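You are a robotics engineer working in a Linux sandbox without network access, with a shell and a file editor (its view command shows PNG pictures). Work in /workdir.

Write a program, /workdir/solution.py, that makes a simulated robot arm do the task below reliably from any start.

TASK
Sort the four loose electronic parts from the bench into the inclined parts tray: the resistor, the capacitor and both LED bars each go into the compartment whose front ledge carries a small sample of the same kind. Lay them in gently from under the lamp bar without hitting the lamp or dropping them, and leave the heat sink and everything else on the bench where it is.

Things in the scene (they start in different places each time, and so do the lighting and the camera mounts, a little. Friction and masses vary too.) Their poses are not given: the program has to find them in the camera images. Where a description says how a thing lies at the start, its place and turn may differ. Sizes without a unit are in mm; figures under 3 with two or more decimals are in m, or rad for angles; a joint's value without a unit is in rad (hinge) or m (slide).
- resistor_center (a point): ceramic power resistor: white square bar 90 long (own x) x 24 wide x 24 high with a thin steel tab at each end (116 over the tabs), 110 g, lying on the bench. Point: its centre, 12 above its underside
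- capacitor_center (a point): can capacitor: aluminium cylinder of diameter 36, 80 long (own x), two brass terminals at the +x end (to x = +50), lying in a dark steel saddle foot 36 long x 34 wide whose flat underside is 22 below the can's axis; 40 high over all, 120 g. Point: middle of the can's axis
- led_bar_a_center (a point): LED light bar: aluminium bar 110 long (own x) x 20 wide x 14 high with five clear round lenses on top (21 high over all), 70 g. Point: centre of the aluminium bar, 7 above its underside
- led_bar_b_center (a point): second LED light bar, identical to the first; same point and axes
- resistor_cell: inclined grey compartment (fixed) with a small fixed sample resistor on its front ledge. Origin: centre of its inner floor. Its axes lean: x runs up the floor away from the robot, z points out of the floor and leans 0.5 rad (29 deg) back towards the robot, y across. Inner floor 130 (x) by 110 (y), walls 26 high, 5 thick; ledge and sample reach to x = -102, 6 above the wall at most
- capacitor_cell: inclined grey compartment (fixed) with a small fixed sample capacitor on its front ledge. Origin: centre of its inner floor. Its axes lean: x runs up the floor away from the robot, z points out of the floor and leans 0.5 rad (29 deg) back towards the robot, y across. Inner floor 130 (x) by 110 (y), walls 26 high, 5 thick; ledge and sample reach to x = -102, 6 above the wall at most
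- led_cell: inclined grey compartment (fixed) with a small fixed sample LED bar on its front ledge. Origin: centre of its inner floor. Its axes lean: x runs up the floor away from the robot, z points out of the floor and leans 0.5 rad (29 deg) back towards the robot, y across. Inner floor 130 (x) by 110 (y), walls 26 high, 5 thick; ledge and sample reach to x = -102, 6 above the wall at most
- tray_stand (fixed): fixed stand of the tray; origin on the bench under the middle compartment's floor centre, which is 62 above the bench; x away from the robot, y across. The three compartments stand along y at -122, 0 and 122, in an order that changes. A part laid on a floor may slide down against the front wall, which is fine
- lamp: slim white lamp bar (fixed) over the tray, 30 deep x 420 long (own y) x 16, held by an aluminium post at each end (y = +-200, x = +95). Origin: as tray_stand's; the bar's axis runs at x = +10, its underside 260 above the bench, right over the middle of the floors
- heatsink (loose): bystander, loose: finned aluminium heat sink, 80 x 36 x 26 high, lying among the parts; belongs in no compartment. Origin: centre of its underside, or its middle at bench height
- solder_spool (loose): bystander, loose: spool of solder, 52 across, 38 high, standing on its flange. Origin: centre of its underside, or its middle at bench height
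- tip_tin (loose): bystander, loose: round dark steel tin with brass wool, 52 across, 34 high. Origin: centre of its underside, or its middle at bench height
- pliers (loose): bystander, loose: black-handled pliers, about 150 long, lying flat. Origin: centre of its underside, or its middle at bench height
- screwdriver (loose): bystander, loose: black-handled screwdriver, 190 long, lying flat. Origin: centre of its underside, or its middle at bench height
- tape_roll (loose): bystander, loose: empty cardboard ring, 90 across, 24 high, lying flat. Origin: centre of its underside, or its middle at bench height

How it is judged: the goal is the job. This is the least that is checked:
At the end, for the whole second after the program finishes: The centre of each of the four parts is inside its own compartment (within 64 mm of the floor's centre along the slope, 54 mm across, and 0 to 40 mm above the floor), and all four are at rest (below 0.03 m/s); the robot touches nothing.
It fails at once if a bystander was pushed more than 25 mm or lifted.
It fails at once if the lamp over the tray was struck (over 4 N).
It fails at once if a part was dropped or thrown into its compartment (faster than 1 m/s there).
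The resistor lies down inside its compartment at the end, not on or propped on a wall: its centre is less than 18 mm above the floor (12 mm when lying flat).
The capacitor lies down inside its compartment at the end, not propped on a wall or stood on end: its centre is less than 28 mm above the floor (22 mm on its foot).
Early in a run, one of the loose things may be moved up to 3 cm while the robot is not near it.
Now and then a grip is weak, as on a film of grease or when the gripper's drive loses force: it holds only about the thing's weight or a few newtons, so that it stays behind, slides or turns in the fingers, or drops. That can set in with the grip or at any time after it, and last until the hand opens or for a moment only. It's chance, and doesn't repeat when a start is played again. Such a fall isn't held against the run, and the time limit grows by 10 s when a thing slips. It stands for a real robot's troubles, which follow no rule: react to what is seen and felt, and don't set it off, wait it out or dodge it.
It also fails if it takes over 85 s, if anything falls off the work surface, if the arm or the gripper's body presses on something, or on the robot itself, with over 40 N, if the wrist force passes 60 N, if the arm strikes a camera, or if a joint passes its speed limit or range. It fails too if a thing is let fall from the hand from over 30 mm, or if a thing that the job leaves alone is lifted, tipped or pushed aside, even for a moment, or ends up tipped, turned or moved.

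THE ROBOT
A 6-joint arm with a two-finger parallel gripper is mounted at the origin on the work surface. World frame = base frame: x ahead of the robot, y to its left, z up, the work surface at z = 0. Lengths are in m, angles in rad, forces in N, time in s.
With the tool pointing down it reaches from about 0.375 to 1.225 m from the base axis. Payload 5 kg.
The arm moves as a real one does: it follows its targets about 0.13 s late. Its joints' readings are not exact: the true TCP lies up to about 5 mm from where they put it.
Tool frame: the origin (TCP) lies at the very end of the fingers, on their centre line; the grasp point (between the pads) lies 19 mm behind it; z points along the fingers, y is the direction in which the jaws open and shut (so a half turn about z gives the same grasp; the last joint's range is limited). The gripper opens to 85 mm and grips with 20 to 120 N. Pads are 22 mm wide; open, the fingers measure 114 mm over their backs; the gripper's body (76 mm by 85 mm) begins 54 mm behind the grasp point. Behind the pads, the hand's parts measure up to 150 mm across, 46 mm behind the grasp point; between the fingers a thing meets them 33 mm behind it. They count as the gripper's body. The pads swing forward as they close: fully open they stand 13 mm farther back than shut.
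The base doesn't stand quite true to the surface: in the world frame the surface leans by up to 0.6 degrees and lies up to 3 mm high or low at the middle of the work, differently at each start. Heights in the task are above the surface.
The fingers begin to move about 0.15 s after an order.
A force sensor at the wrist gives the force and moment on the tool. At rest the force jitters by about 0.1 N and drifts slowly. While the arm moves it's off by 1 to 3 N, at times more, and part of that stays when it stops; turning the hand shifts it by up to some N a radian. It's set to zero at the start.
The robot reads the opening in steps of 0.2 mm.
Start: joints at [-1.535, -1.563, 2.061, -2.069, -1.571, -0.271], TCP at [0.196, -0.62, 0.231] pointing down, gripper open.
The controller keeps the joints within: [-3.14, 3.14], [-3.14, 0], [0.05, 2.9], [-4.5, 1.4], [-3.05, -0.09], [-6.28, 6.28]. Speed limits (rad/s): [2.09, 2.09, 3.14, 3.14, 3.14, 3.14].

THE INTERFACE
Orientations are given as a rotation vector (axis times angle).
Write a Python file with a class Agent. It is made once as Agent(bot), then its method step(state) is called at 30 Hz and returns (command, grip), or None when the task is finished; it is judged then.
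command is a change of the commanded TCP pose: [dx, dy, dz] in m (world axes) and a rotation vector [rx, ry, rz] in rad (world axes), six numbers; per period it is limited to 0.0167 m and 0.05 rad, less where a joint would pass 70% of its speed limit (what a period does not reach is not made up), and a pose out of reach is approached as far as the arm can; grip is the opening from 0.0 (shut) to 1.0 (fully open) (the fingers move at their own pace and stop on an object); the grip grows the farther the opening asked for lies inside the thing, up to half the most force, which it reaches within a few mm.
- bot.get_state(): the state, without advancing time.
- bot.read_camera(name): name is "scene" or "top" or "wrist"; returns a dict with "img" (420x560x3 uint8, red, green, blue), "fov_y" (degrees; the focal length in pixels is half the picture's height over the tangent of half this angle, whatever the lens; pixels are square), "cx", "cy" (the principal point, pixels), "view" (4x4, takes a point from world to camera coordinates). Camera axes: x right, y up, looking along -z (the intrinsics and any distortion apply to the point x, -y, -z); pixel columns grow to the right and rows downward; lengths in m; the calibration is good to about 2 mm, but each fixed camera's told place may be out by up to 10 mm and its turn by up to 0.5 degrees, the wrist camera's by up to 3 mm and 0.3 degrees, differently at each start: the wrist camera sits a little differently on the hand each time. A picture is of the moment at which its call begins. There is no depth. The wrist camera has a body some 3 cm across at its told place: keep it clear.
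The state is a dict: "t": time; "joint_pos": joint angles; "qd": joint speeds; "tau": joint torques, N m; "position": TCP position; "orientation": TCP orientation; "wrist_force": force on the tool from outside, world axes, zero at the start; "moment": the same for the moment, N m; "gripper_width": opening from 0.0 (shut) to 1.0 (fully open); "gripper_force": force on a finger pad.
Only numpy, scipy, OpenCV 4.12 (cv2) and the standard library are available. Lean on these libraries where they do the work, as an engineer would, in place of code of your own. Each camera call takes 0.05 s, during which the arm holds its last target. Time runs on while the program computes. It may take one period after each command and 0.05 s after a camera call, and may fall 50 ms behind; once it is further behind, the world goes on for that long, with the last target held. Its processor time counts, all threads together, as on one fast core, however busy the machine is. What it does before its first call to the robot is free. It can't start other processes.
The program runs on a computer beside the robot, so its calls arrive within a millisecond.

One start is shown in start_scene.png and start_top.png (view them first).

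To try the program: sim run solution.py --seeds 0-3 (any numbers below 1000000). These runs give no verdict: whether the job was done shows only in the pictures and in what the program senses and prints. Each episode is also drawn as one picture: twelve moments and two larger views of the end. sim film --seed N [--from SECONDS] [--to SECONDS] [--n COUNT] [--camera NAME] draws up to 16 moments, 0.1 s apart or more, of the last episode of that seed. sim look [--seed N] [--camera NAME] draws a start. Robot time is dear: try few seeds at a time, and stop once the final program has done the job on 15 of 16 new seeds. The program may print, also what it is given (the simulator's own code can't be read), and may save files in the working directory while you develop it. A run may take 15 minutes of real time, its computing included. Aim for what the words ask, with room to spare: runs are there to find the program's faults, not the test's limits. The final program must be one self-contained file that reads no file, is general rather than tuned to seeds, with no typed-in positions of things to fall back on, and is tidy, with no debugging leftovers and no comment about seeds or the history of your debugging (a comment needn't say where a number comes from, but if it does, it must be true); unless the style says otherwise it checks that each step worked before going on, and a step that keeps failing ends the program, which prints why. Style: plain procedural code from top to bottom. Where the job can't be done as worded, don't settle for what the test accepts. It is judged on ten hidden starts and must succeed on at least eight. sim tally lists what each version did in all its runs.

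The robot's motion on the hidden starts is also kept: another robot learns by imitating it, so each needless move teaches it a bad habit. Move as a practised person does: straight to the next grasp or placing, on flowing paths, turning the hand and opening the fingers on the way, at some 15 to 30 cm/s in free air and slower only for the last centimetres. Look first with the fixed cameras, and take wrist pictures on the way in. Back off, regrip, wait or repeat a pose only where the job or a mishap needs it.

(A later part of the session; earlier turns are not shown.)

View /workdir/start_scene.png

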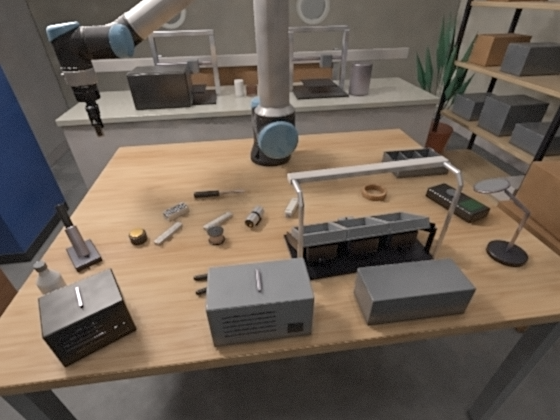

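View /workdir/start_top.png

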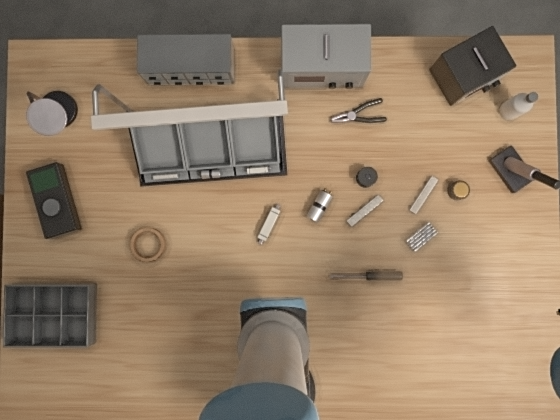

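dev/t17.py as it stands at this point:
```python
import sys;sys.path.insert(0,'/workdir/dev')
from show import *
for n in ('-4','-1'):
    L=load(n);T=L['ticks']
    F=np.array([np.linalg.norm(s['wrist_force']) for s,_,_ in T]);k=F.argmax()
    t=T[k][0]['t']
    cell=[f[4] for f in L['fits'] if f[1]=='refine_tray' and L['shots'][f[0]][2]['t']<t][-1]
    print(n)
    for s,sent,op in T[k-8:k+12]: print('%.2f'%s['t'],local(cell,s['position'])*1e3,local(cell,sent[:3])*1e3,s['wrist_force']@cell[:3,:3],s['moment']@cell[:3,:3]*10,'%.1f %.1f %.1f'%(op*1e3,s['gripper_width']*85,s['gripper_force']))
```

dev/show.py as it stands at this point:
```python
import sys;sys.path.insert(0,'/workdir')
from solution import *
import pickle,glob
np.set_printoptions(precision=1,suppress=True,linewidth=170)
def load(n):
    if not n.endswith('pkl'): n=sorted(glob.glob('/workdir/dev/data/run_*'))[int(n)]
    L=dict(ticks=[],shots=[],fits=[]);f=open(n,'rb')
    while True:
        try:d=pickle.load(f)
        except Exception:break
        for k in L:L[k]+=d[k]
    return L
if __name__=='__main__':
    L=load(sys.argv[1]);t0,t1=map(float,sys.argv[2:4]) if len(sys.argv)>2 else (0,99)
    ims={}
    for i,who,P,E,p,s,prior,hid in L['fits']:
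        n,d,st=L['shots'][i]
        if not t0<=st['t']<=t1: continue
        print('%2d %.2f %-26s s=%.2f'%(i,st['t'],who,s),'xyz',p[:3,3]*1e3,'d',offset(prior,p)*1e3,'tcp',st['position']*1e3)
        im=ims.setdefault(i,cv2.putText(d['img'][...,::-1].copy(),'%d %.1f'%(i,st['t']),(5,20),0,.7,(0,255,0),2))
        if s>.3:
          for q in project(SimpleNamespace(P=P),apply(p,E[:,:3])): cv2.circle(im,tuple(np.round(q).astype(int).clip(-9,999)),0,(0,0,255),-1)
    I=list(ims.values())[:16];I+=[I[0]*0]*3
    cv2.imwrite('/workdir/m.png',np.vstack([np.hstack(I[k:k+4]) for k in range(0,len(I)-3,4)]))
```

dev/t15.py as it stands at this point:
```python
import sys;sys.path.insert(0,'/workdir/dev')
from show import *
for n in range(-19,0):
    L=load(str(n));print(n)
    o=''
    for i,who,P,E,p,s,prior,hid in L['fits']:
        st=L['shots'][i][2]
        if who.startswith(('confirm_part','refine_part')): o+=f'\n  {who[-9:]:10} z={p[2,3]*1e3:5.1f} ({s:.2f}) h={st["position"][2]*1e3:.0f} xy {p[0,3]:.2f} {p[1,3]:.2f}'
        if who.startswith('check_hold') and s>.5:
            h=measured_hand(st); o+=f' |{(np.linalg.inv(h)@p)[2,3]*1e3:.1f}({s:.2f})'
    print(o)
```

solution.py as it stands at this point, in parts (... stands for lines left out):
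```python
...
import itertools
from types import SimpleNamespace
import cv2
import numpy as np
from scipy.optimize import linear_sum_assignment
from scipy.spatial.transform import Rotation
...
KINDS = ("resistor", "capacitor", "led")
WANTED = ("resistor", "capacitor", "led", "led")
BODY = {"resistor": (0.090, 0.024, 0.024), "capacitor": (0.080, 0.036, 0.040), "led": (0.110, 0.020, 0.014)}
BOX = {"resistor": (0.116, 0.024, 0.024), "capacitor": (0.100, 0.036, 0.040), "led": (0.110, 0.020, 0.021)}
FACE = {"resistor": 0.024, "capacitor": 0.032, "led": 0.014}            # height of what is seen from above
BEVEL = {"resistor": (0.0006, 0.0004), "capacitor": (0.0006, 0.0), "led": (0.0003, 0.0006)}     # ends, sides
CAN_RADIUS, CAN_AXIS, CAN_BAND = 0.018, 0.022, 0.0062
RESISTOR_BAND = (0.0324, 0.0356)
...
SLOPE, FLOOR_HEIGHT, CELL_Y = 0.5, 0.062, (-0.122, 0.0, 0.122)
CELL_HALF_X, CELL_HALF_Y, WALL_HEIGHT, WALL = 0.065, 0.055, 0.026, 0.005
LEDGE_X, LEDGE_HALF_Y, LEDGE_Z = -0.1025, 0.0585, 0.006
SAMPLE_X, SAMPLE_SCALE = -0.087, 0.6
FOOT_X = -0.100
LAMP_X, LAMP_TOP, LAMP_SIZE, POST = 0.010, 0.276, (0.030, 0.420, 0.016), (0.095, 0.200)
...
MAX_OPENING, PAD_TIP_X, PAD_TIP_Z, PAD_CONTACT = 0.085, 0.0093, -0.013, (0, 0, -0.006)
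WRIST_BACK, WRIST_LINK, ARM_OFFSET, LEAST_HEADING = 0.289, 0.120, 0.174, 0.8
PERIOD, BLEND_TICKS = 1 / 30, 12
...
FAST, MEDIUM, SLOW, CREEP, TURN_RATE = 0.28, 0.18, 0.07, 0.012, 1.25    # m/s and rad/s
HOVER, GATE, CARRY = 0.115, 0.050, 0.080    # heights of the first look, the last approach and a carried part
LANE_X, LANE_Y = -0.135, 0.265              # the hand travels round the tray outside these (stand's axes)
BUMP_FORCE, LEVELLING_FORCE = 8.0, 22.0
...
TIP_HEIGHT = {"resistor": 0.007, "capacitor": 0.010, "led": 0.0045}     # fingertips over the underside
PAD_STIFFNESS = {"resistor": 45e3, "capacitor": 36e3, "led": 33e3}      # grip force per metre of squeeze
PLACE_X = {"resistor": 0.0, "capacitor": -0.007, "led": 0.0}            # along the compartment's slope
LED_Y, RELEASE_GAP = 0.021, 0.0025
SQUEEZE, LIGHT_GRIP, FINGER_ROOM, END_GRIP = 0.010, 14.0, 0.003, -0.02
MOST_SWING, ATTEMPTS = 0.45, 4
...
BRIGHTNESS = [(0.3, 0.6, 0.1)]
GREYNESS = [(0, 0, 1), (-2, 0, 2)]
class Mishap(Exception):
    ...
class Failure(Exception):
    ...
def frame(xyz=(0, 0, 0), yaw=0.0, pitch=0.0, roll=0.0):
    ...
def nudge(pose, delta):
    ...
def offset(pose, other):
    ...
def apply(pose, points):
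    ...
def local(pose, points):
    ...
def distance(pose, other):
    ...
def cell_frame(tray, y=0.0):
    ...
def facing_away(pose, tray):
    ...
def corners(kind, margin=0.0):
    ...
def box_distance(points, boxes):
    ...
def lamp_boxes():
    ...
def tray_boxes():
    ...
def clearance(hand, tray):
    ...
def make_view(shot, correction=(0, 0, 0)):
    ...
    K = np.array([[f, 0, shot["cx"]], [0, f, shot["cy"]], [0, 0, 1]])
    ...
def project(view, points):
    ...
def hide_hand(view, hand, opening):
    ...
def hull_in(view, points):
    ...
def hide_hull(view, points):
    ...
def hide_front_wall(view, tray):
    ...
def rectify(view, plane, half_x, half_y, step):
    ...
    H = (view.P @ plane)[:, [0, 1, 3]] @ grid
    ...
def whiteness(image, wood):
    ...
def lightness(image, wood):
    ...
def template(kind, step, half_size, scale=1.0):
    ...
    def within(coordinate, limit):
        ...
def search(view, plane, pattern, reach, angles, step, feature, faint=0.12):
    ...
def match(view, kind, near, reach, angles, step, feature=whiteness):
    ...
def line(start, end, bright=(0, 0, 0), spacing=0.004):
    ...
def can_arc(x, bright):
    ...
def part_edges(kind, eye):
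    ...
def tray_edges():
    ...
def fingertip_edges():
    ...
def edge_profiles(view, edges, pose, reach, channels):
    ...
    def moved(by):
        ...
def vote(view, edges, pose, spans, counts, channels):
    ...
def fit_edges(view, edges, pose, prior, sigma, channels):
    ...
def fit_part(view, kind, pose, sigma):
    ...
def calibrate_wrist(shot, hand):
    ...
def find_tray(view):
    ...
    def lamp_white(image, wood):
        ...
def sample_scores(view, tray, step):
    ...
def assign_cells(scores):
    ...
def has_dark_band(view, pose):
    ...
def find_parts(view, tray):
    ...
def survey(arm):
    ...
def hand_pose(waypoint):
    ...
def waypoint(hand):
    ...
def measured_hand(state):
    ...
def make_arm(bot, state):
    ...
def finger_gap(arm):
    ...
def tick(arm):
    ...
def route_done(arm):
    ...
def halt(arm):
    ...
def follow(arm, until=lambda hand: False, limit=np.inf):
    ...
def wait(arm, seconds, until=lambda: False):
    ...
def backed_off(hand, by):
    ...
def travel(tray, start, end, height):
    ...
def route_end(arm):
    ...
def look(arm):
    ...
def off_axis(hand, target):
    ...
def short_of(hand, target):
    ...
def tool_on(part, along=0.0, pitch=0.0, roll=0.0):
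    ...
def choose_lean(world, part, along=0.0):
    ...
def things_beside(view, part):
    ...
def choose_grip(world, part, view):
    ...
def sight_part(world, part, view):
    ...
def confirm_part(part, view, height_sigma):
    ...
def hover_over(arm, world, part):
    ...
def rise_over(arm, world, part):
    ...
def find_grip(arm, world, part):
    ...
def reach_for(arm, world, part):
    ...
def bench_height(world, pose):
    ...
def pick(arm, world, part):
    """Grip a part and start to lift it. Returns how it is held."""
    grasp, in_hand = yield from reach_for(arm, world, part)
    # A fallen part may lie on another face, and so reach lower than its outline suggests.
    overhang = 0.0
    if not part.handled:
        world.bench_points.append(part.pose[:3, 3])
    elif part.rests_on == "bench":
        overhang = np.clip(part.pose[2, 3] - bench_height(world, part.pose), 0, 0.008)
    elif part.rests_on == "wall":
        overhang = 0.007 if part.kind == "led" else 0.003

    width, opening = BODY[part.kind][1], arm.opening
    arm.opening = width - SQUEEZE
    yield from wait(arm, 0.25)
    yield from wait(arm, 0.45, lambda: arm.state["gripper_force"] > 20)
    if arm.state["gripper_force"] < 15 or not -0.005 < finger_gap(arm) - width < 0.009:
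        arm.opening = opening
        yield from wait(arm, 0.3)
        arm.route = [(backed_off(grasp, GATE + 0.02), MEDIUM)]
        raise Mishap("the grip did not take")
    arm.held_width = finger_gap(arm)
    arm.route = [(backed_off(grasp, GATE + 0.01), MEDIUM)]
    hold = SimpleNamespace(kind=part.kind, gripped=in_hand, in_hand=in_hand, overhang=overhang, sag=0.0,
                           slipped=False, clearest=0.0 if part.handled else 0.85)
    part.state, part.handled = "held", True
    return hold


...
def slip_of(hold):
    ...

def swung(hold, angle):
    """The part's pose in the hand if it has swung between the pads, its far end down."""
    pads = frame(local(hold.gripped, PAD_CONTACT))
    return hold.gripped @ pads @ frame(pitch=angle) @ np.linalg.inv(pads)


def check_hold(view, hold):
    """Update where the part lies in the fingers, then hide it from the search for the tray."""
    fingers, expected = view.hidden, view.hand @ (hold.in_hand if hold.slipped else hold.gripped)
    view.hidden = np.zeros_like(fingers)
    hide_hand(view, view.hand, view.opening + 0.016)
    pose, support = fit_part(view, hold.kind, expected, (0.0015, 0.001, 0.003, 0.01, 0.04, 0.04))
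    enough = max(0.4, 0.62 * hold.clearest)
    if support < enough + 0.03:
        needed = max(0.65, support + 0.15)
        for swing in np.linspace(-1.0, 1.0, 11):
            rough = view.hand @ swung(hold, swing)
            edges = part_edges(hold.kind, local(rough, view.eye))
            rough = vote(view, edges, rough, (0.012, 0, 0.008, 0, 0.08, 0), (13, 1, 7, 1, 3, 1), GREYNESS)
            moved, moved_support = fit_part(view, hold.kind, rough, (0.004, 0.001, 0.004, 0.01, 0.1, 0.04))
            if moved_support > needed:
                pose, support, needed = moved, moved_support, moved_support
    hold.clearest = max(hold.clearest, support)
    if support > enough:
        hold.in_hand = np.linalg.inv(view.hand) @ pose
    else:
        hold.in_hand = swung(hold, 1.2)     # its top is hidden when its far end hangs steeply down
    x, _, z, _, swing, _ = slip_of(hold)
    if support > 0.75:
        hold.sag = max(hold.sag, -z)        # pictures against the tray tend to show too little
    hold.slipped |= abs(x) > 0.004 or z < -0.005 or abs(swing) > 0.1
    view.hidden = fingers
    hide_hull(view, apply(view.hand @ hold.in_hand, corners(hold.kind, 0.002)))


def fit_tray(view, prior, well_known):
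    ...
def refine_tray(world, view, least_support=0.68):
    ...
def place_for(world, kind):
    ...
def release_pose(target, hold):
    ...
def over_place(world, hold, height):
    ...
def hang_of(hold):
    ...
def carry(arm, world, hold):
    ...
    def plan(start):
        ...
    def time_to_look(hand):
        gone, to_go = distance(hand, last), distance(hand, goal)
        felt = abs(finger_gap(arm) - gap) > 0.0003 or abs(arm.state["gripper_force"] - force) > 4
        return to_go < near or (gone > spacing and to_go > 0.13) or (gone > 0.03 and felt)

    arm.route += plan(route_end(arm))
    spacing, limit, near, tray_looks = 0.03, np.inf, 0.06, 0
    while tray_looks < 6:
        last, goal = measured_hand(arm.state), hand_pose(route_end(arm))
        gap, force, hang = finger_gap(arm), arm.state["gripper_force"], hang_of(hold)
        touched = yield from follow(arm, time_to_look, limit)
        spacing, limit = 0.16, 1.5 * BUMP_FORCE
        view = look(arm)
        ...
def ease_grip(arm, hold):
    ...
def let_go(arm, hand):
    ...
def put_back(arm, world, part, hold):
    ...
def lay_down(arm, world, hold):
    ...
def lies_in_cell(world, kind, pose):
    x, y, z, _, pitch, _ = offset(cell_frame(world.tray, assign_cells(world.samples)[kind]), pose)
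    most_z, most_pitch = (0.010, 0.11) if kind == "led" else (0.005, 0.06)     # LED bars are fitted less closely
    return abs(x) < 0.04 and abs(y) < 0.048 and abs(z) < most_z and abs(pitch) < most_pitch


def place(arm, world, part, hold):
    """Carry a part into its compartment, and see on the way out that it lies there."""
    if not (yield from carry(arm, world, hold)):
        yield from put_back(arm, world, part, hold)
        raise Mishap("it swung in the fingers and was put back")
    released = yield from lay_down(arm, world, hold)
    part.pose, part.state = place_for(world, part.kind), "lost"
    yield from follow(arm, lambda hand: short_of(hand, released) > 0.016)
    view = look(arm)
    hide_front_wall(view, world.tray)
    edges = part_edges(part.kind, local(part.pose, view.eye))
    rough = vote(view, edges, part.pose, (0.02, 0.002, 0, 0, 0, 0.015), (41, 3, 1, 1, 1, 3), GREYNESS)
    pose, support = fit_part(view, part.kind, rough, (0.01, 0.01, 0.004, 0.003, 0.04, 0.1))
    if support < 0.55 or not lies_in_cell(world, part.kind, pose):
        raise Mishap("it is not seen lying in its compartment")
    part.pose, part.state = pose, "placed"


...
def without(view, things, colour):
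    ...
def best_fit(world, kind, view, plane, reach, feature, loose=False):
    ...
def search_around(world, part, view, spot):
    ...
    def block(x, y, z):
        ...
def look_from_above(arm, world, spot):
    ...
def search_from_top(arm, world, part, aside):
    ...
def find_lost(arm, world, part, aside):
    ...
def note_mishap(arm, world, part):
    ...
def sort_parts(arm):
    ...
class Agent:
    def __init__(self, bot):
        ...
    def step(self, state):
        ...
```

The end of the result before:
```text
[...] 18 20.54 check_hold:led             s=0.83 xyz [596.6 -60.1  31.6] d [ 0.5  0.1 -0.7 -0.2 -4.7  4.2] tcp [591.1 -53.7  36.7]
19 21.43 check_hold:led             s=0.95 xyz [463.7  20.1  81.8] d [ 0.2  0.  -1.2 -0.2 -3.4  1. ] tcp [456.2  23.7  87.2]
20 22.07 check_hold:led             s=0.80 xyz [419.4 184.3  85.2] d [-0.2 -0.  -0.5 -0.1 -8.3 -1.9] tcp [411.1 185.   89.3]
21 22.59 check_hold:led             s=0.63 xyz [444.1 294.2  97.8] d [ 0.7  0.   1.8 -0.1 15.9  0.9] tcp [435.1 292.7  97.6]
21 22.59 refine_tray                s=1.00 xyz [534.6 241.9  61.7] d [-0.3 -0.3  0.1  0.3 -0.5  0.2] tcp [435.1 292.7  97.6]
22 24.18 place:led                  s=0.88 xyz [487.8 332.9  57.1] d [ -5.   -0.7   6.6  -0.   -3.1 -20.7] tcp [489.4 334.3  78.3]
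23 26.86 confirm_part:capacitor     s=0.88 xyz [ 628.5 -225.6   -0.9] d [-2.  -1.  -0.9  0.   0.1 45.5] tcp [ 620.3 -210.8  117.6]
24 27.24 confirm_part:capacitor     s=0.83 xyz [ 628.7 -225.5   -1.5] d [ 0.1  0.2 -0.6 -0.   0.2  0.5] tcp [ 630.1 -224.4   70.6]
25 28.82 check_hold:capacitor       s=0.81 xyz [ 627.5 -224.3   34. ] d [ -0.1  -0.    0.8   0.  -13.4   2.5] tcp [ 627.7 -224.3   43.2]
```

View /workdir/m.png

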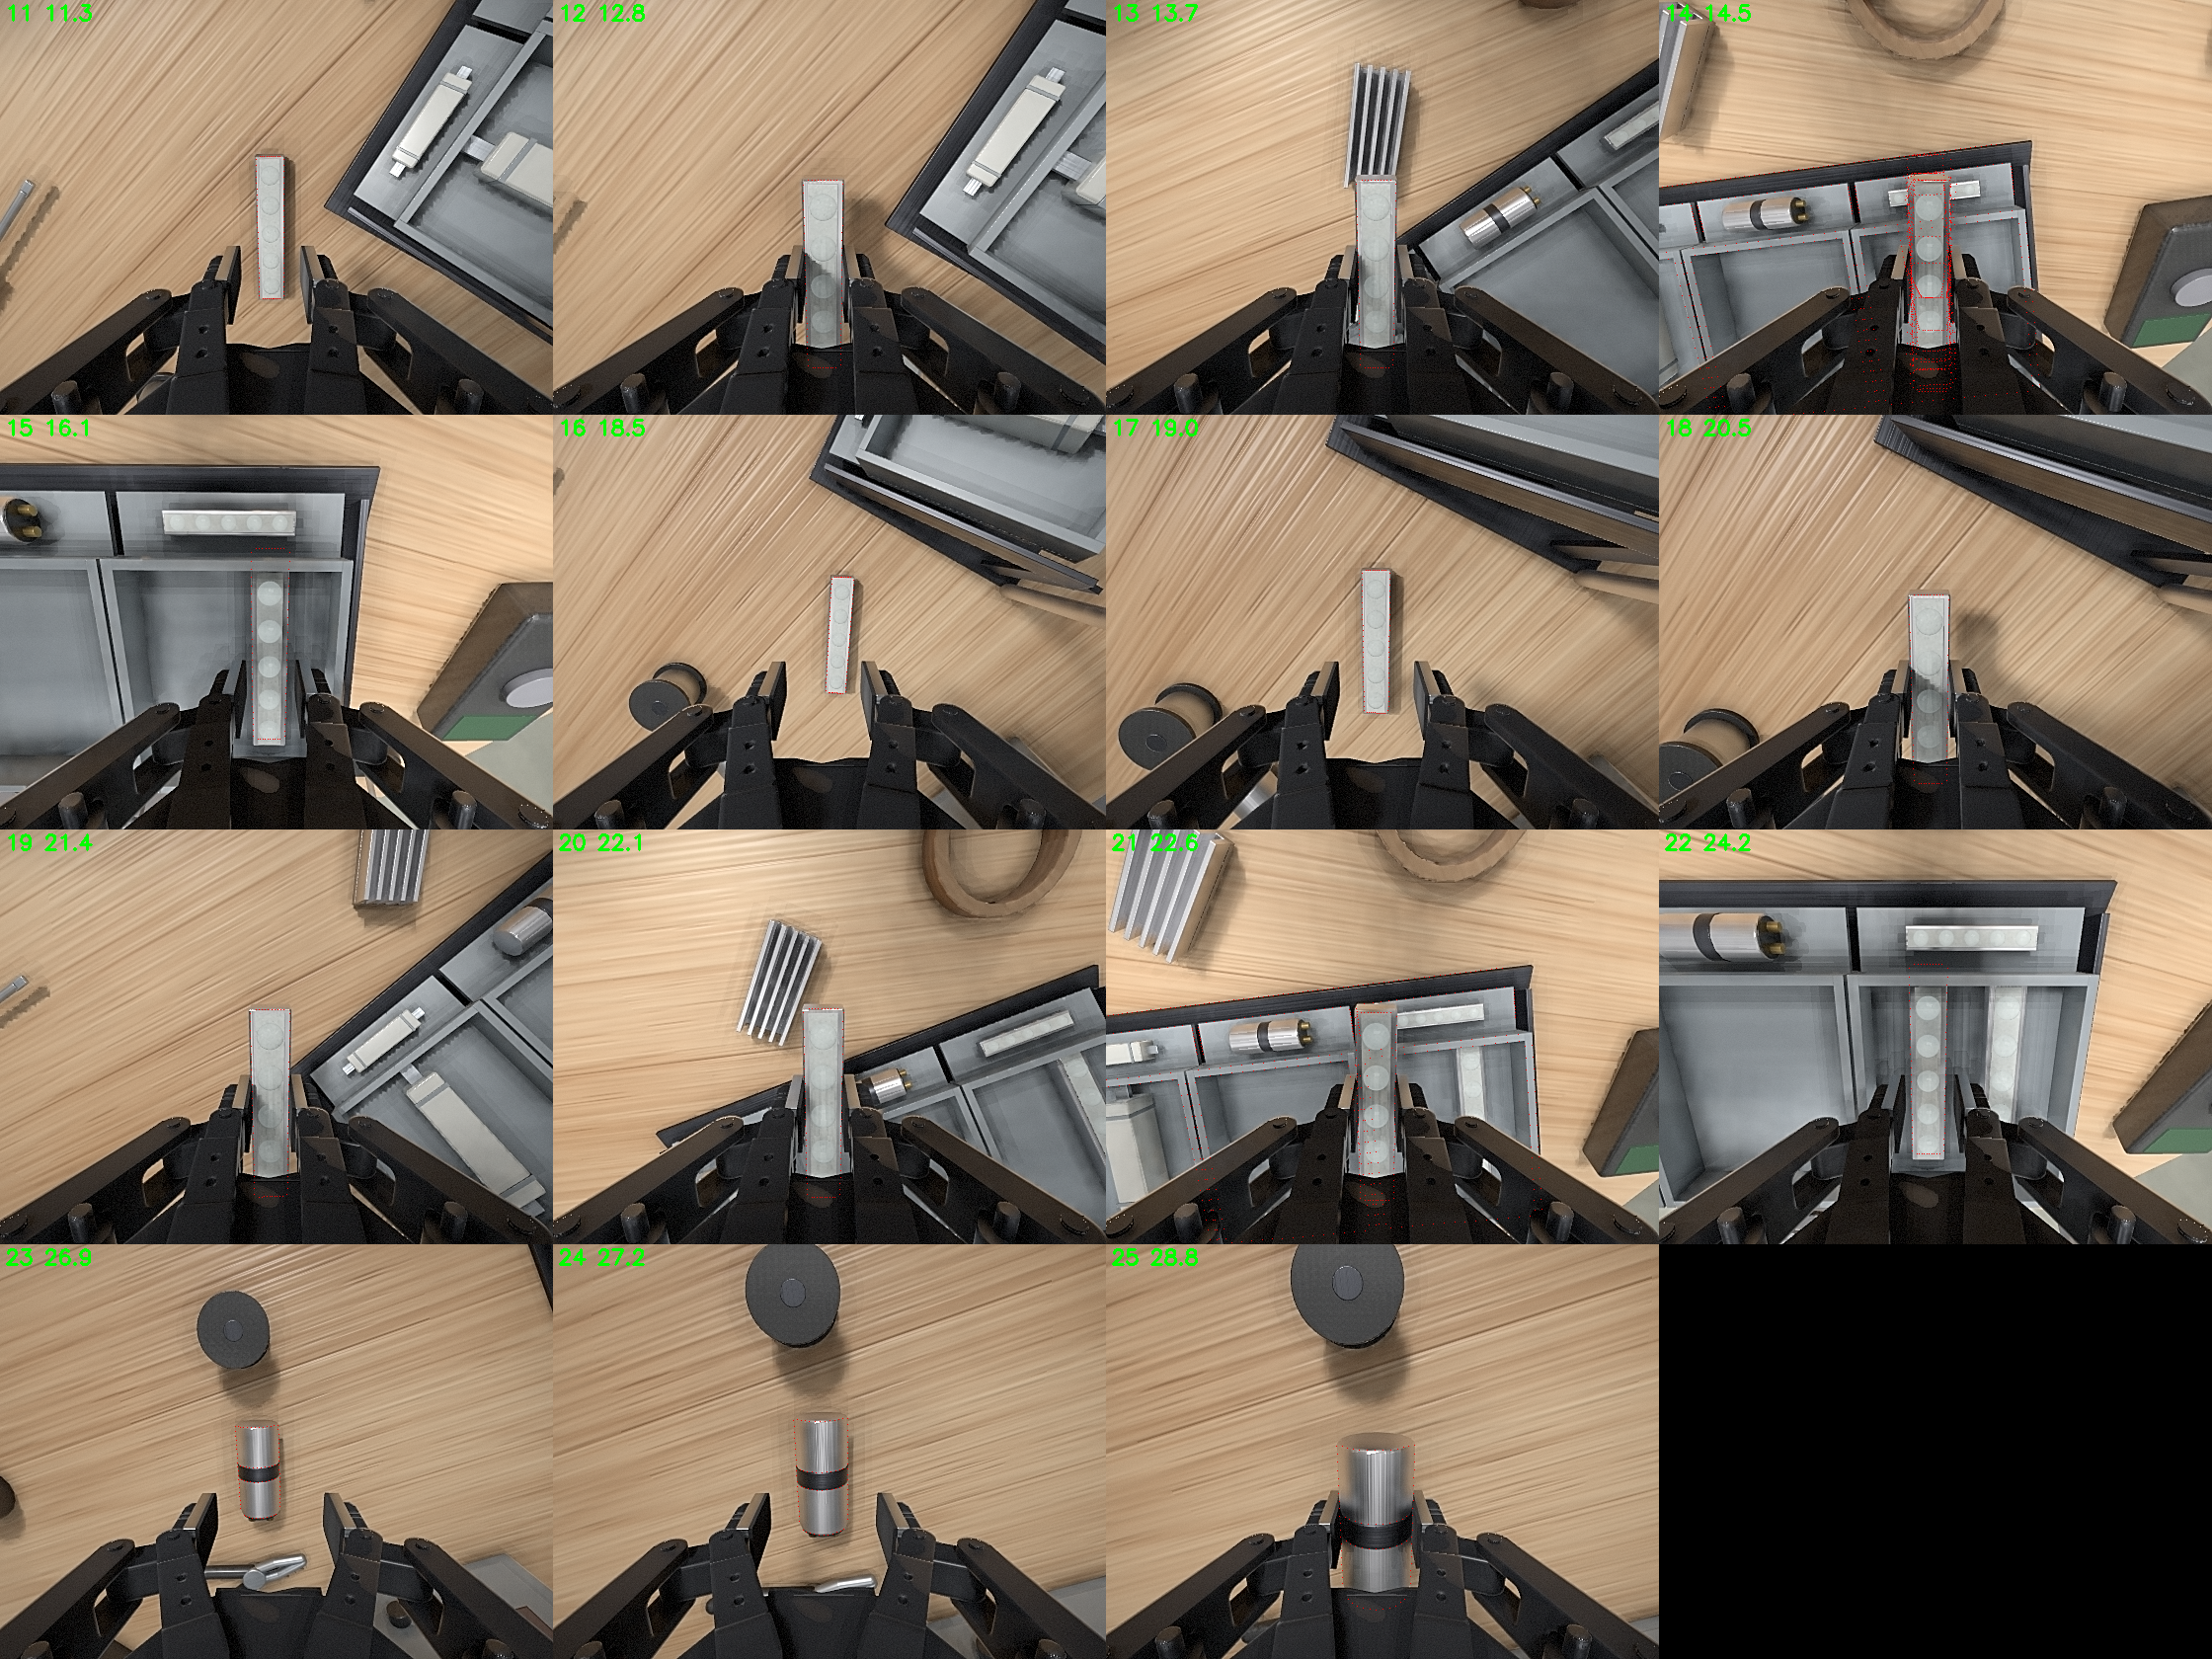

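```bash
cd /workdir && cat > dev/t22.py <<'E'
import sys;sys.path.insert(0,'/workdir/dev')
from show import *
N=len(glob.glob('/workdir/dev/data/run_*'))
def tex(v,pose,kind):
    l,w,_=BODY[kind]
    im,seen=rectify(v,pose@frame((0,0,BODY[kind][2])),l/2+.003,w/2-.003,.001)
    g=np.log(im[...,1]+12);g=cv2.GaussianBlur(g,(0,0),.8)-cv2.GaussianBlur(g,(0,0),2.5)
    return np.clip(g,-.03,.03),cv2.erode(seen.astype(np.uint8),np.ones((1,11)))>0
ims=[]
for n in range(3,N):
    L=load(str(n));li=-1;ref=None;o=''
    for i,who,P,E,p,s,prior,hid in L['fits']:
        if who.startswith(('confirm','refine_part')): ref=None
        if who.startswith('check_hold') and i!=li:
            li=i;kind=who.split(':')[1];st=L['shots'][i][2]
            v=make_view(L['shots'][i][1]);v.P=P;v.hidden=hid;v.eye=-np.linalg.solve(P[:,:3],P[:,3]);h=measured_hand(st)
            if ref is None: g=np.linalg.inv(h)@prior;ref=tex(v,h@g,kind);o+='\n %d %s'%(n,kind[:3])
            t,seen=tex(v,h@g,kind);m=seen&ref[1]
            c=np.corrcoef(t[m],ref[0][m])[0,1]
            E2=E.copy();E2[:,6:]=0
            s2=fit_edges(v,E2,h@g,h@g,(0.0015, 0.001, 0.003, 0.01, 0.04, 0.04),GREYNESS)[1]
            o+=' | %.2f %.2f c%.2f'%(s,s2,c)
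            if s<.64: ims.append(cv2.putText(cv2.putText(L['shots'][i][1]['img'][130:380,200:360,::-1].copy(),'%d %.2f %.2f'%(n,s,s2),(2,14),0,.5,(0,0,255),2),'c%.2f'%c,(2,32),0,.5,(0,0,255),2))
    print(o,end='')
ims+=[ims[0]*0]*9
cv2.imwrite('m2.png',np.vstack([np.hstack(ims[k:k+10]) for k in range(0,len(ims)-9,10)]))
E
OMP_NUM_THREADS=1 python3 dev/t22.py
```

View /workdir/m2.png

```text

 3 led | 0.92 0.92 c1.00 | 0.79 0.74 c0.53 | 0.83 0.74 c0.49
 3 res | 0.78 0.83 c1.00 | 0.81 0.79 c0.53
 3 cap | 0.85 0.82 c1.00 | 0.82 0.78 c0.44
 4 cap | 0.79 0.84 c1.00 | 0.78 0.77 c0.69 | 0.78 0.92 c0.43
 4 led | 0.87 0.88 c1.00 | 0.83 0.80 c0.55
 4 res | 0.84 0.87 c1.00 | 0.81 0.86 c0.65
 4 led | 0.85 0.88 c1.00 | 0.82 0.85 c0.60
 5 led | 0.97 0.91 c1.00 | 0.90 0.90 c0.53 | 0.84 0.91 c0.57
 5 res | 0.87 0.89 c1.00 | 0.90 0.90 c0.56
 5 led | 0.90 0.91 c1.00 | 0.82 0.84 c0.52
 5 cap | 0.88 0.82 c1.00 | 0.88 0.86 c0.47
 6 res | 0.87 0.89 c1.00 | 0.95 0.93 c0.67 | 0.93 0.92 c0.69
 6 cap | 0.77 0.79 c1.00 | 0.82 0.77 c0.71
 6 led | 0.93 0.93 c1.00 | 0.88 0.78 c0.59
 6 led | 0.90 0.88 c1.00 | 0.81 0.86 c0.60
 7 cap | 0.27 0.37 c1.00 | 0.81 0.35 c0.45 | 0.75 0.35 c0.26
 7 led | 0.93 0.88 c1.00
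 7 led | 0.90 0.86 c1.00 | 0.76 0.72 c0.60
 7 res | 0.83 0.84 c1.00 | 0.77 0.84 c0.45
 8 led | 0.81 0.88 c1.00 | 0.83 0.86 c0.51 | 0.93 0.95 c0.45
 8 res | 0.82 0.77 c1.00
 8 led | 0.78 0.78 c1.00 | 0.76 0.82 c0.31
 8 cap | 0.85 0.82 c1.00 | 0.23 0.29 c0.07
 9 cap | 0.92 0.86 c1.00 | 0.81 0.82 c0.15 | 0.74 0.78 c0.06
 9 led | 0.93 0.91 c1.00 | 0.78 0.83 c0.51
 10 led | 0.93 0.90 c1.00 | 0.91 0.88 c0.56 | 0.88 0.88 c0.59
 10 res | 0.88 0.89 c1.00 | 0.86 0.86 c0.53
 10 res | 0.84 0.84 c1.00 | 0.85 0.85 c0.96
 10 led | 0.91 0.91 c1.00 | 0.89 0.85 c0.47
 10 cap | 0.92 0.89 c1.00 | 0.92 0.86 c0.48
 11 cap | 0.79 0.78 c1.00 | 0.75 0.77 c0.70 | 0.78 0.92 c0.47
 11 led | 0.87 0.88 c1.00 | 0.90 0.90 c0.60
 11 led | 0.95 0.93 c1.00 | 0.90 0.85 c0.73
 11 res | 0.81 0.84 c1.00 | 0.85 0.86 c0.64
 11 res | 0.87 0.85 c1.00 | 0.82 0.86 c0.92
 11 led | 0.82 0.88 c1.00 | 0.78 0.78 c0.69
 11 led | 0.87 0.83 c1.00 | 0.88 0.78 c0.68
 12 res | 0.83 0.90 c1.00
 12 res | 0.67 0.72 c1.00 | 0.65 0.67 c0.62
 12 cap | 0.82 0.80 c1.00 | 0.33 0.38 c0.05
 12 cap | 0.84 0.88 c1.00 | 0.86 0.84 c0.70
 12 led | 0.89 0.94 c1.00 | 0.37 0.35 c0.13
 12 led | 0.93 0.93 c1.00 | 0.85 0.78 c0.64
 12 led | 0.94 0.94 c1.00 | 0.35 0.50 c0.00
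 12 led | 0.91 0.91 c1.00 | 0.93 0.91 c0.61
 13 res | 0.90 0.88 c1.00
 14 res | 0.86 0.88 c1.00 | 0.81 0.86 c0.83 | 0.91 0.84 c0.41 | 0.50 0.57 c-0.04
 14 res | 0.86 0.89 c1.00 | 0.79 0.85 c0.50 | 0.83 0.95 c0.61 | 0.83 0.91 c0.57 | 0.80 0.81 c0.64 | 0.72 0.77 c0.62
 14 led | 0.88 0.90 c1.00 | 0.77 0.90 c0.86 | 0.90 0.88 c0.67
 14 led | 0.81 0.85 c1.00 | 0.92 0.79 c0.57 | 0.94 0.88 c0.44
 14 cap | 0.93 0.92 c1.00 | 0.93 0.83 c0.73 | 0.97 0.97 c0.52 | 0.95 0.94 c0.51 | 0.90 0.87 c0.55
 16 led | 0.90 0.90 c1.00 | 0.90 0.85 c0.51 | 0.90 0.87 c0.44 | 0.93 0.92 c0.51
 16 res | 0.86 0.84 c1.00 | 0.89 0.89 c0.65
 16 cap | 0.86 0.79 c1.00 | 0.88 0.79 c0.67 | 0.96 0.89 c0.36
 16 led | 0.89 0.85 c1.00 | 0.87 0.81 c0.48
 17 res | 0.86 0.85 c1.00 | 0.84 0.86 c0.61 | 0.85 0.86 c0.62 | 0.83 0.87 c0.54
 17 cap | 0.85 0.82 c1.00 | 0.92 0.86 c0.65 | 0.89 0.82 c0.50
 17 led | 0.88 0.84 c1.00 | 0.86 0.81 c0.82 | 0.74 0.78 c0.71 | 0.81 0.78 c0.67 | 0.91 0.79 c0.46
 17 led | 0.93 0.88 c1.00 | 0.90 0.81 c0.77 | 0.69 0.78 c0.68 | 0.83 0.83 c0.45
 18 led | 0.91 0.91 c1.00 | 0.80 0.80 c0.54 | 0.70 0.83 c0.36 | 0.78 0.78 c0.06 | 0.85 0.89 c-0.00
 18 led | 0.88 0.90 c1.00 | 0.78 0.79 c0.35
 18 cap | 0.78 0.78 c1.00 | 0.87 0.87 c0.56 | 0.83 0.86 c0.40 | 0.80 0.78 c0.30
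 18 res | 0.82 0.85 c1.00 | 0.86 0.85 c0.71 | 0.79 0.82 c0.66
 19 cap | 0.79 0.77 c1.00 | 0.85 0.82 c0.81 | 0.86 0.86 c0.54 | 0.90 0.88 c0.41 | 0.79 0.77 c0.33 | 0.86 0.88 c0.24
 19 led | 0.91 0.84 c1.00 | 0.90 0.86 c0.35
 19 led | 0.93 0.91 c1.00 | 0.88 0.88 c0.71 | 0.90 0.88 c0.34
 19 res | 0.85 0.85 c1.00 | 0.77 0.77 c0.60 | 0.87 0.89 c0.55
 20 res | 0.75 0.77 c1.00 | 0.86 0.88 c0.71 | 0.82 0.84 c0.46 | 0.80 0.88 c0.53 | 0.84 0.92 c0.63 | 0.80 0.87 c0.50
 20 led | 0.95 0.93 c1.00 | 0.88 0.88 c0.08 | 0.67 0.86 c0.14 | 0.62 0.91 c0.13 | 0.71 0.91 c0.11
 21 cap | 0.79 0.79 c1.00 | 0.93 0.89 c0.79 | 0.88 0.93 c0.18 | 0.88 0.89 c0.16 | 0.81 0.88 c0.17
 21 led | 0.95 0.93 c1.00 | 0.73 0.78 c0.36 | 0.72 0.88 c0.23 | 0.64 0.76 c0.21
 21 res | 0.70 0.73 c1.00 | 0.86 0.89 c0.58 | 0.80 0.88 c0.40 | 0.79 0.85 c0.44
 21 led | 1.00 1.00 c1.00 | 1.00 1.00 c0.76 | 0.97 0.97 c0.43 | 0.67 0.83 c0.08 | 0.67 0.78 c0.15 | 0.69 0.79 c0.10
 22 led | 0.94 0.96 c1.00 | 0.85 0.94 c0.56 | 0.89 0.69 c0.42 | 0.83 0.85 c0.17 | 0.87 0.83 c0.19
 22 led | 0.90 0.90 c1.00 | 0.86 0.72 c0.32
 22 cap | 0.80 0.83 c1.00 | 0.87 0.87 c0.56 | 0.80 0.84 c0.40 | 0.78 0.80 c0.29
 22 res | 0.80 0.85 c1.00 | 0.82 0.84 c0.72 | 0.84 0.80 c0.67
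 23 res | 0.62 0.63 c1.00 | 0.82 0.87 c0.72 | 0.82 0.83 c0.48 | 0.84 0.90 c0.61
 23 led | 0.98 0.97 c1.00 | 0.82 0.88 c0.12
 23 led | 1.00 1.00 c1.00 | 0.90 0.93 c0.12
 23 cap | 0.89 0.88 c1.00 | 0.88 0.86 c0.69 | 0.92 0.90 c0.40 | 0.92 0.90 c0.24
 24 cap | 0.82 0.83 c1.00 | 0.89 0.89 c0.79 | 0.81 0.84 c0.15 | 0.86 0.92 c0.14 | 0.81 0.81 c0.14
 24 led | 0.90 0.90 c1.00 | 0.83 0.79 c0.42 | 0.72 0.79 c0.19 | 0.67 0.74 c0.24 | 0.84 0.76 c0.28
 24 res | 0.62 0.55 c1.00 | 0.75 0.79 c0.57 | 0.80 0.89 c0.39 | 0.77 0.82 c0.44
 24 led | 1.00 1.00 c1.00 | 1.00 1.00 c0.78 | 0.93 0.93 c0.44 | 0.79 0.93 c0.14 | 0.74 0.81 c0.12 | 0.74 0.95 c0.04
 25 cap | 0.84 0.84 c1.00 | 0.86 0.86 c0.75 | 0.89 0.85 c0.54 | 0.88 0.90 c0.41 | 0.92 0.90 c0.49 | 0.82 0.82 c0.42
 25 led | 0.93 0.92 c1.00 | 0.93 0.91 c0.87 | 0.97 0.97 c0.71 | 0.93 0.93 c0.67
 25 res | 0.89 0.89 c1.00 | 0.86 0.87 c0.77
 25 led | 0.90 0.84 c1.00 | 0.88 0.88 c0.87 | 0.91 0.90 c0.78
 26 res | 0.76 0.76 c1.00 | 0.68 0.73 c0.66 | 0.74 0.85 c0.59 | 0.71 0.73 c0.54 | 0.84 0.85 c0.51
 26 cap | 0.84 0.84 c1.00 | 0.86 0.82 c0.63
 26 led | 0.93 0.93 c1.00 | 0.94 0.94 c0.75 | 0.76 0.76 c0.60 | 0.91 0.87 c0.60
 26 led | 0.95 0.95 c1.00 | 0.87 0.90 c0.70 | 0.79 0.79 c0.67 | 0.86 0.83 c0.65
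 27 res | 0.84 0.84 c1.00 | 0.87 0.89 c0.78 | 0.95 0.93 c0.78 | 0.89 0.86 c0.76 | 0.93 0.92 c0.72
 27 led | 0.87 0.78 c1.00 | 0.91 0.89 c0.76 | 0.59 0.67 c0.55
 27 led | 0.83 0.81 c1.00 | 0.95 0.91 c0.72 | 0.80 0.79 c0.70 | 0.63 0.63 c0.55
 27 cap | 0.81 0.84 c1.00 | 0.74 0.84 c0.82 | 0.86 0.82 c0.70 | 0.86 0.85 c0.45
```

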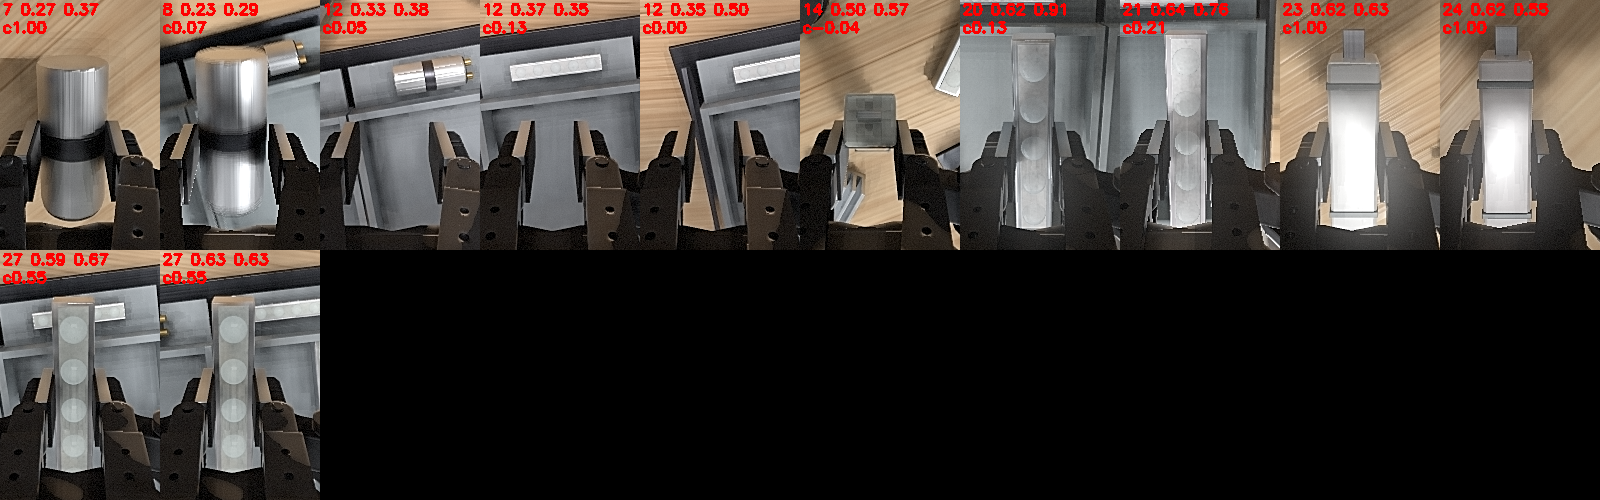

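```bash
cd /workdir && cp solution.py dev/v_100.py && python3 - <<'E'
s=open('solution.py').read()
def rep(a,b):
    global s
    assert s.count(a)==1,(s.count(a),a)
    s=s.replace(a,b)
rep('''def check_hold(view, hold):''','''def surface_pattern(view, kind, pose):
    """The fine pattern on a part's top, of unit length, so that a dot product is a correlation."""
    length, width, top = BODY[kind]
    image, seen = rectify(view, pose @ frame((0, 0, top)), length / 2 + 0.003, width / 2 - 0.003, 0.001)
    shade = np.log(image[..., 1] + 12)
    pattern = np.clip(cv2.GaussianBlur(shade, (0, 0), 0.8) - cv2.GaussianBlur(shade, (0, 0), 2.5), -0.03, 0.03)
    pattern *= cv2.erode(seen.astype(np.uint8), np.ones((1, 11)))
    return pattern.ravel() / (np.linalg.norm(pattern) + 1e-9)


def check_hold(view, hold):''')
old=s[s.index("    pose, support = fit_part(view, hold.kind, expected, (0.0015"):s.index("    x, _, z, _, swing, _ = slip_of(hold)")]
rep(old,'''    sigma = (0.0015, 0.001, 0.003, 0.01, 0.04, 0.04)
    pose, support = fit_part(view, hold.kind, expected, sigma)
    if hold.kind == "led" and support < 0.75:       # its rim may look darker than the tray behind it
        unsigned = part_edges(hold.kind, local(expected, view.eye)) * np.repeat([1, 0], [6, 3])
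        support = max(support, fit_edges(view, unsigned, pose, expected, sigma, GREYNESS)[1])
    before, hold.pattern = hold.pattern, surface_pattern(view, hold.kind, expected)
    unchanged = before is not None and before @ hold.pattern > 0.4
    enough = max(0.4, 0.62 * hold.clearest)
    if support < enough + 0.03 and not unchanged:
        pose, support = max((pose, support), seek_swung(view, hold, max(0.65, support + 0.15)), key=lambda fit: fit[1])
    hold.clearest = max(hold.clearest, support)
    if support > enough:
        hold.in_hand = np.linalg.inv(view.hand) @ pose
    elif not unchanged:
        hold.in_hand = swung(hold, 1.2)     # its top is hidden when its far end hangs steeply down
''')
rep('''def surface_pattern(''','''def seek_swung(view, hold):
    """The best fit, and its support, of a part that has swung or slid in the fingers."""
    fits = []
    for swing in np.linspace(-1.0, 1.0, 11):
        rough = view.hand @ swung(hold, swing)
        edges = part_edges(hold.kind, local(rough, view.eye))
        rough = vote(view, edges, rough, (0.012, 0, 0.008, 0, 0.08, 0), (13, 1, 7, 1, 3, 1), GREYNESS)
        fits.append(fit_part(view, hold.kind, rough, (0.004, 0.001, 0.004, 0.01, 0.1, 0.04)))
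    return max(fits, key=lambda fit: fit[1])


def surface_pattern(''')
rep('''        pose, support = max((pose, support), seek_swung(view, hold, max(0.65, support + 0.15)), key=lambda fit: fit[1])
''','''        moved, moved_support = seek_swung(view, hold)
        if moved_support > max(0.65, support + 0.15):
            pose, support = moved, moved_support
''')
rep("slipped=False, clearest=","slipped=False, pattern=None, clearest=")
rep("(0.010, 0.11) if kind","(0.012, 0.11) if kind")
rep("pose, support = fit_part(view, part.kind, rough, (0.01, 0.01, 0.004, 0.003, 0.04, 0.1))","pose, support = fit_part(view, part.kind, rough, (0.01, 0.01, 0.003, 0.003, 0.04, 0.1))")
open('solution.py','w').write(s)
E
cat > dev/t23.py <<'E'
import sys;sys.path.insert(0,'/workdir/dev')
from show import *
N=len(glob.glob('/workdir/dev/data/run_*'))
for n in range(3,N):
    L=load(str(n));li=-1;hold=None;o=''
    for i,who,P,E,p,s,prior,hid in L['fits']:
        if who.startswith(('confirm','refine_part')): hold=None
        st=L['shots'][i][2]
        def V():
            v=make_view(L['shots'][i][1]);v.P=P;v.hidden=hid.copy();v.eye=-np.linalg.solve(P[:,:3],P[:,3]);v.hand=measured_hand(st);v.opening=st['gripper_width']*.085;return v
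        if who.startswith('check_hold') and i!=li:
            li=i;kind=who.split(':')[1];v=V()
            if hold is None:
                g=np.linalg.inv(v.hand)@prior;hold=SimpleNamespace(kind=kind,gripped=g,in_hand=g,sag=0,slipped=False,pattern=None,clearest=.85);o+=' | '+kind[:3]
            b=hold.pattern;check_hold(v,hold)
            o+=' '+('S%.2f'%slip_of(hold)[4] if hold.slipped else '%.1f'%(hold.sag*1e3))+('' if b is None else '(%.1f)'%(b@hold.pattern))
        if who=='place:led':
            q,ss=fit_part(V(),'led',prior,(0.01, 0.01, 0.003, 0.003, 0.04, 0.1));o+=' P[%.1f %.2f %.2f]'%(offset(prior,q)[2]*1e3,offset(prior,q)[4],ss)
    print(n,o)
E
OMP_NUM_THREADS=1 python3 dev/t23.py; awk 'length>120{print FNR": "length}' solution.py
```

```text
3  | led 0.8 0.8(0.5) 0.8(0.8) P[2.9 0.04 0.80] | res 1.0 1.2(0.6) | cap 0.0 0.0(0.4)
4  | cap 0.0 0.0(0.7) 0.4(0.7) | led 1.8 1.8(0.5) P[3.3 0.04 0.92] | res 0.9 1.5(0.7) | led 1.6 1.6(0.6) P[4.5 0.06 0.91]
5  | led 1.1 1.1(0.5) 1.1(0.6) P[0.7 -0.03 0.89] | res 0.2 0.9(0.6) | led 0.9 0.9(0.5) P[4.1 0.02 0.78] | cap 0.0 0.0(0.5)
6  | res 0.5 0.5(0.7) 0.7(0.9) | cap 0.0 0.0(0.7) | led 0.9 0.9(0.6) P[2.6 0.05 0.97] | led 0.8 0.8(0.6) P[3.6 0.05 0.88]
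7  | cap S-0.00 S0.00(0.1) S-0.00(0.7) | led 0.0 | led 0.2 0.2(0.6) P[2.3 -0.01 1.00] | res 0.5 0.5(0.5)
8  | led 0.0 0.0(0.5) 0.0(0.7) P[2.0 -0.02 1.00] | res 0.0 | led 0.0 0.0(0.3) P[3.4 0.01 0.92] | cap 0.0 S1.20(0.1)
9  | cap 0.0 4.6(0.2) 4.9(0.7) | led 0.0 0.0(0.5)
10  | led 1.2 1.2(0.6) 1.2(0.7) | res 0.3 0.3(0.5) | res 2.2 2.2(1.0) | led 0.7 0.7(0.5) | cap 0.0 0.0(0.5)
11  | cap 0.0 0.0(0.7) 0.0(0.7) | led 1.4 1.4(0.6) | led 2.2 2.2(0.7) P[2.7 0.02 0.97] | res 1.0 1.5(0.6) | res 1.2 1.2(0.9) | led 1.4 1.4(0.7) | led 1.0 1.0(0.7) P[2.8 0.04 0.97]
12  | res 0.0 | res 0.0 0.0(0.6) | cap 0.0 S1.20(0.1) | cap 0.0 0.0(0.7) | led 3.7 S1.20(0.1) | led 1.2 1.2(0.6) P[3.6 -0.01 1.00] | led 0.4 S0.66(0.0) | led 1.1 1.1(0.6) P[4.5 -0.01 0.98]
13  | res 1.5
14  | res 1.1 1.8(0.8) 2.9(0.5) S1.06(0.0) | res 0.3 0.7(0.5) 1.4(0.6) 1.4(0.6) 1.4(0.7) 1.4(0.8) | led 0.0 0.0(0.9) 0.0(0.7) P[-0.6 -0.02 1.00] | led 0.0 0.0(0.6) 0.0(0.6) P[-0.6 -0.02 0.86] | cap 0.0 0.0(0.7) 0.0(0.6) 0.0(0.9) 0.0(0.8)
15 
16  | led 0.0 0.5(0.5) 0.5(0.8) 0.5(0.8) P[2.6 0.00 0.74] | res 1.1 1.4(0.7) | cap 0.0 0.0(0.7) 0.0(0.5) | led 0.0 0.4(0.5) P[3.2 0.01 0.98]
17  | res 0.0 0.0(0.6) 0.0(0.6) 0.4(0.6) | cap 0.0 0.0(0.6) 0.0(0.7) | led 0.6 1.7(0.8) 1.7(0.8) 1.7(0.7) 1.7(0.5) P[1.5 0.00 0.68] | led 1.4 2.2(0.8) 2.2(0.8) 2.2(0.5) P[1.5 -0.00 0.72]
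18  | led 3.0 3.2(0.5) 3.2(0.7) 3.2(0.6) 3.2(0.8) P[4.4 -0.01 0.88] | led 1.4 1.4(0.4) P[5.9 -0.01 0.93] | cap 0.2 1.0(0.6) 1.0(0.6) 1.0(0.8) | res 0.8 1.4(0.7) 1.4(0.9)
19  | cap 0.0 0.0(0.8) 0.0(0.7) 0.0(0.8) 0.0(0.7) 0.0(0.7) | led 0.0 0.0(0.3) P[1.5 -0.01 0.83] | led 0.7 0.7(0.7) 0.7(0.4) P[2.3 -0.01 0.84] | res 0.0 0.6(0.6) 0.8(0.6)
20  | res 0.0 0.8(0.7) 0.8(0.5) 0.8(0.7) 0.8(0.8) 1.4(0.7) | led 1.1 1.3(0.1) 1.3(0.3) 1.3(0.9) 1.3(1.0)
21  | cap 0.0 0.0(0.8) 0.0(0.3) 0.0(0.8) 0.0(0.9) | led 4.8 4.8(0.4) 4.8(0.4) 4.8(0.7) P[3.1 -0.01 0.87] | res 0.0 0.0(0.6) 0.0(0.6) 0.0(0.7) | led 3.7 4.0(0.8) 4.0(0.6) 4.0(0.5) 4.0(0.6) 4.0(0.7) P[5.6 0.01 0.98]
22  | led 1.1 2.0(0.6) 2.0(0.7) 2.0(0.5) 2.0(0.9) P[4.7 -0.01 0.84] | led 2.1 2.1(0.3) P[6.1 0.01 0.97] | cap 0.3 1.0(0.6) 1.0(0.6) 1.0(0.8) | res 0.8 1.3(0.7) 1.3(0.9)
23  | res 0.0 1.0(0.7) 1.0(0.5) 1.0(0.7) | led 0.3 0.6(0.1) P[2.4 -0.01 0.90] | led 2.3 2.3(0.1) P[4.0 -0.01 0.95] | cap 0.0 0.0(0.7) 0.0(0.5) 0.0(0.3)
24  | cap 0.0 0.0(0.8) 0.0(0.3) 0.0(0.8) 0.0(0.9) | led 2.2 2.2(0.4) 2.2(0.4) 2.2(0.6) 2.2(1.0) P[3.4 -0.01 0.92] | res 0.0 0.0(0.6) 0.0(0.6) 0.0(0.7) | led 2.2 2.5(0.8) 2.5(0.6) 2.5(0.5) 2.5(0.6) 2.5(0.7) P[4.3 0.00 1.00]
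25  | cap 0.0 0.0(0.7) 0.0(0.8) 0.0(0.7) 0.0(0.9) 0.0(0.9) | led 0.7 0.7(0.9) 0.7(0.8) 0.9(0.9) P[1.2 0.00 0.71] | res 0.3 0.8(0.8) | led 1.0 1.2(0.9) 1.2(0.8) P[1.9 0.01 0.64]
26  | res 0.4 0.4(0.7) 0.4(0.7) 0.4(0.6) 1.5(0.6) | cap 0.0 0.0(0.6) | led 0.4 1.0(0.8) 1.0(0.6) 1.0(0.5) P[1.3 -0.01 0.83] | led 0.6 2.0(0.7) 2.0(0.7) 2.0(0.6) P[2.1 0.00 0.83]
27  | res 0.0 0.8(0.8) 0.8(0.9) 0.8(0.9) 0.8(0.9) | led 1.0 1.0(0.8) 1.0(0.6) P[6.0 -0.00 0.88] | led 0.7 1.2(0.7) 1.2(0.8) 1.2(0.7) P[5.7 -0.01 0.88] | cap 0.0 0.0(0.8) 0.2(0.9) 0.2(0.6)
```

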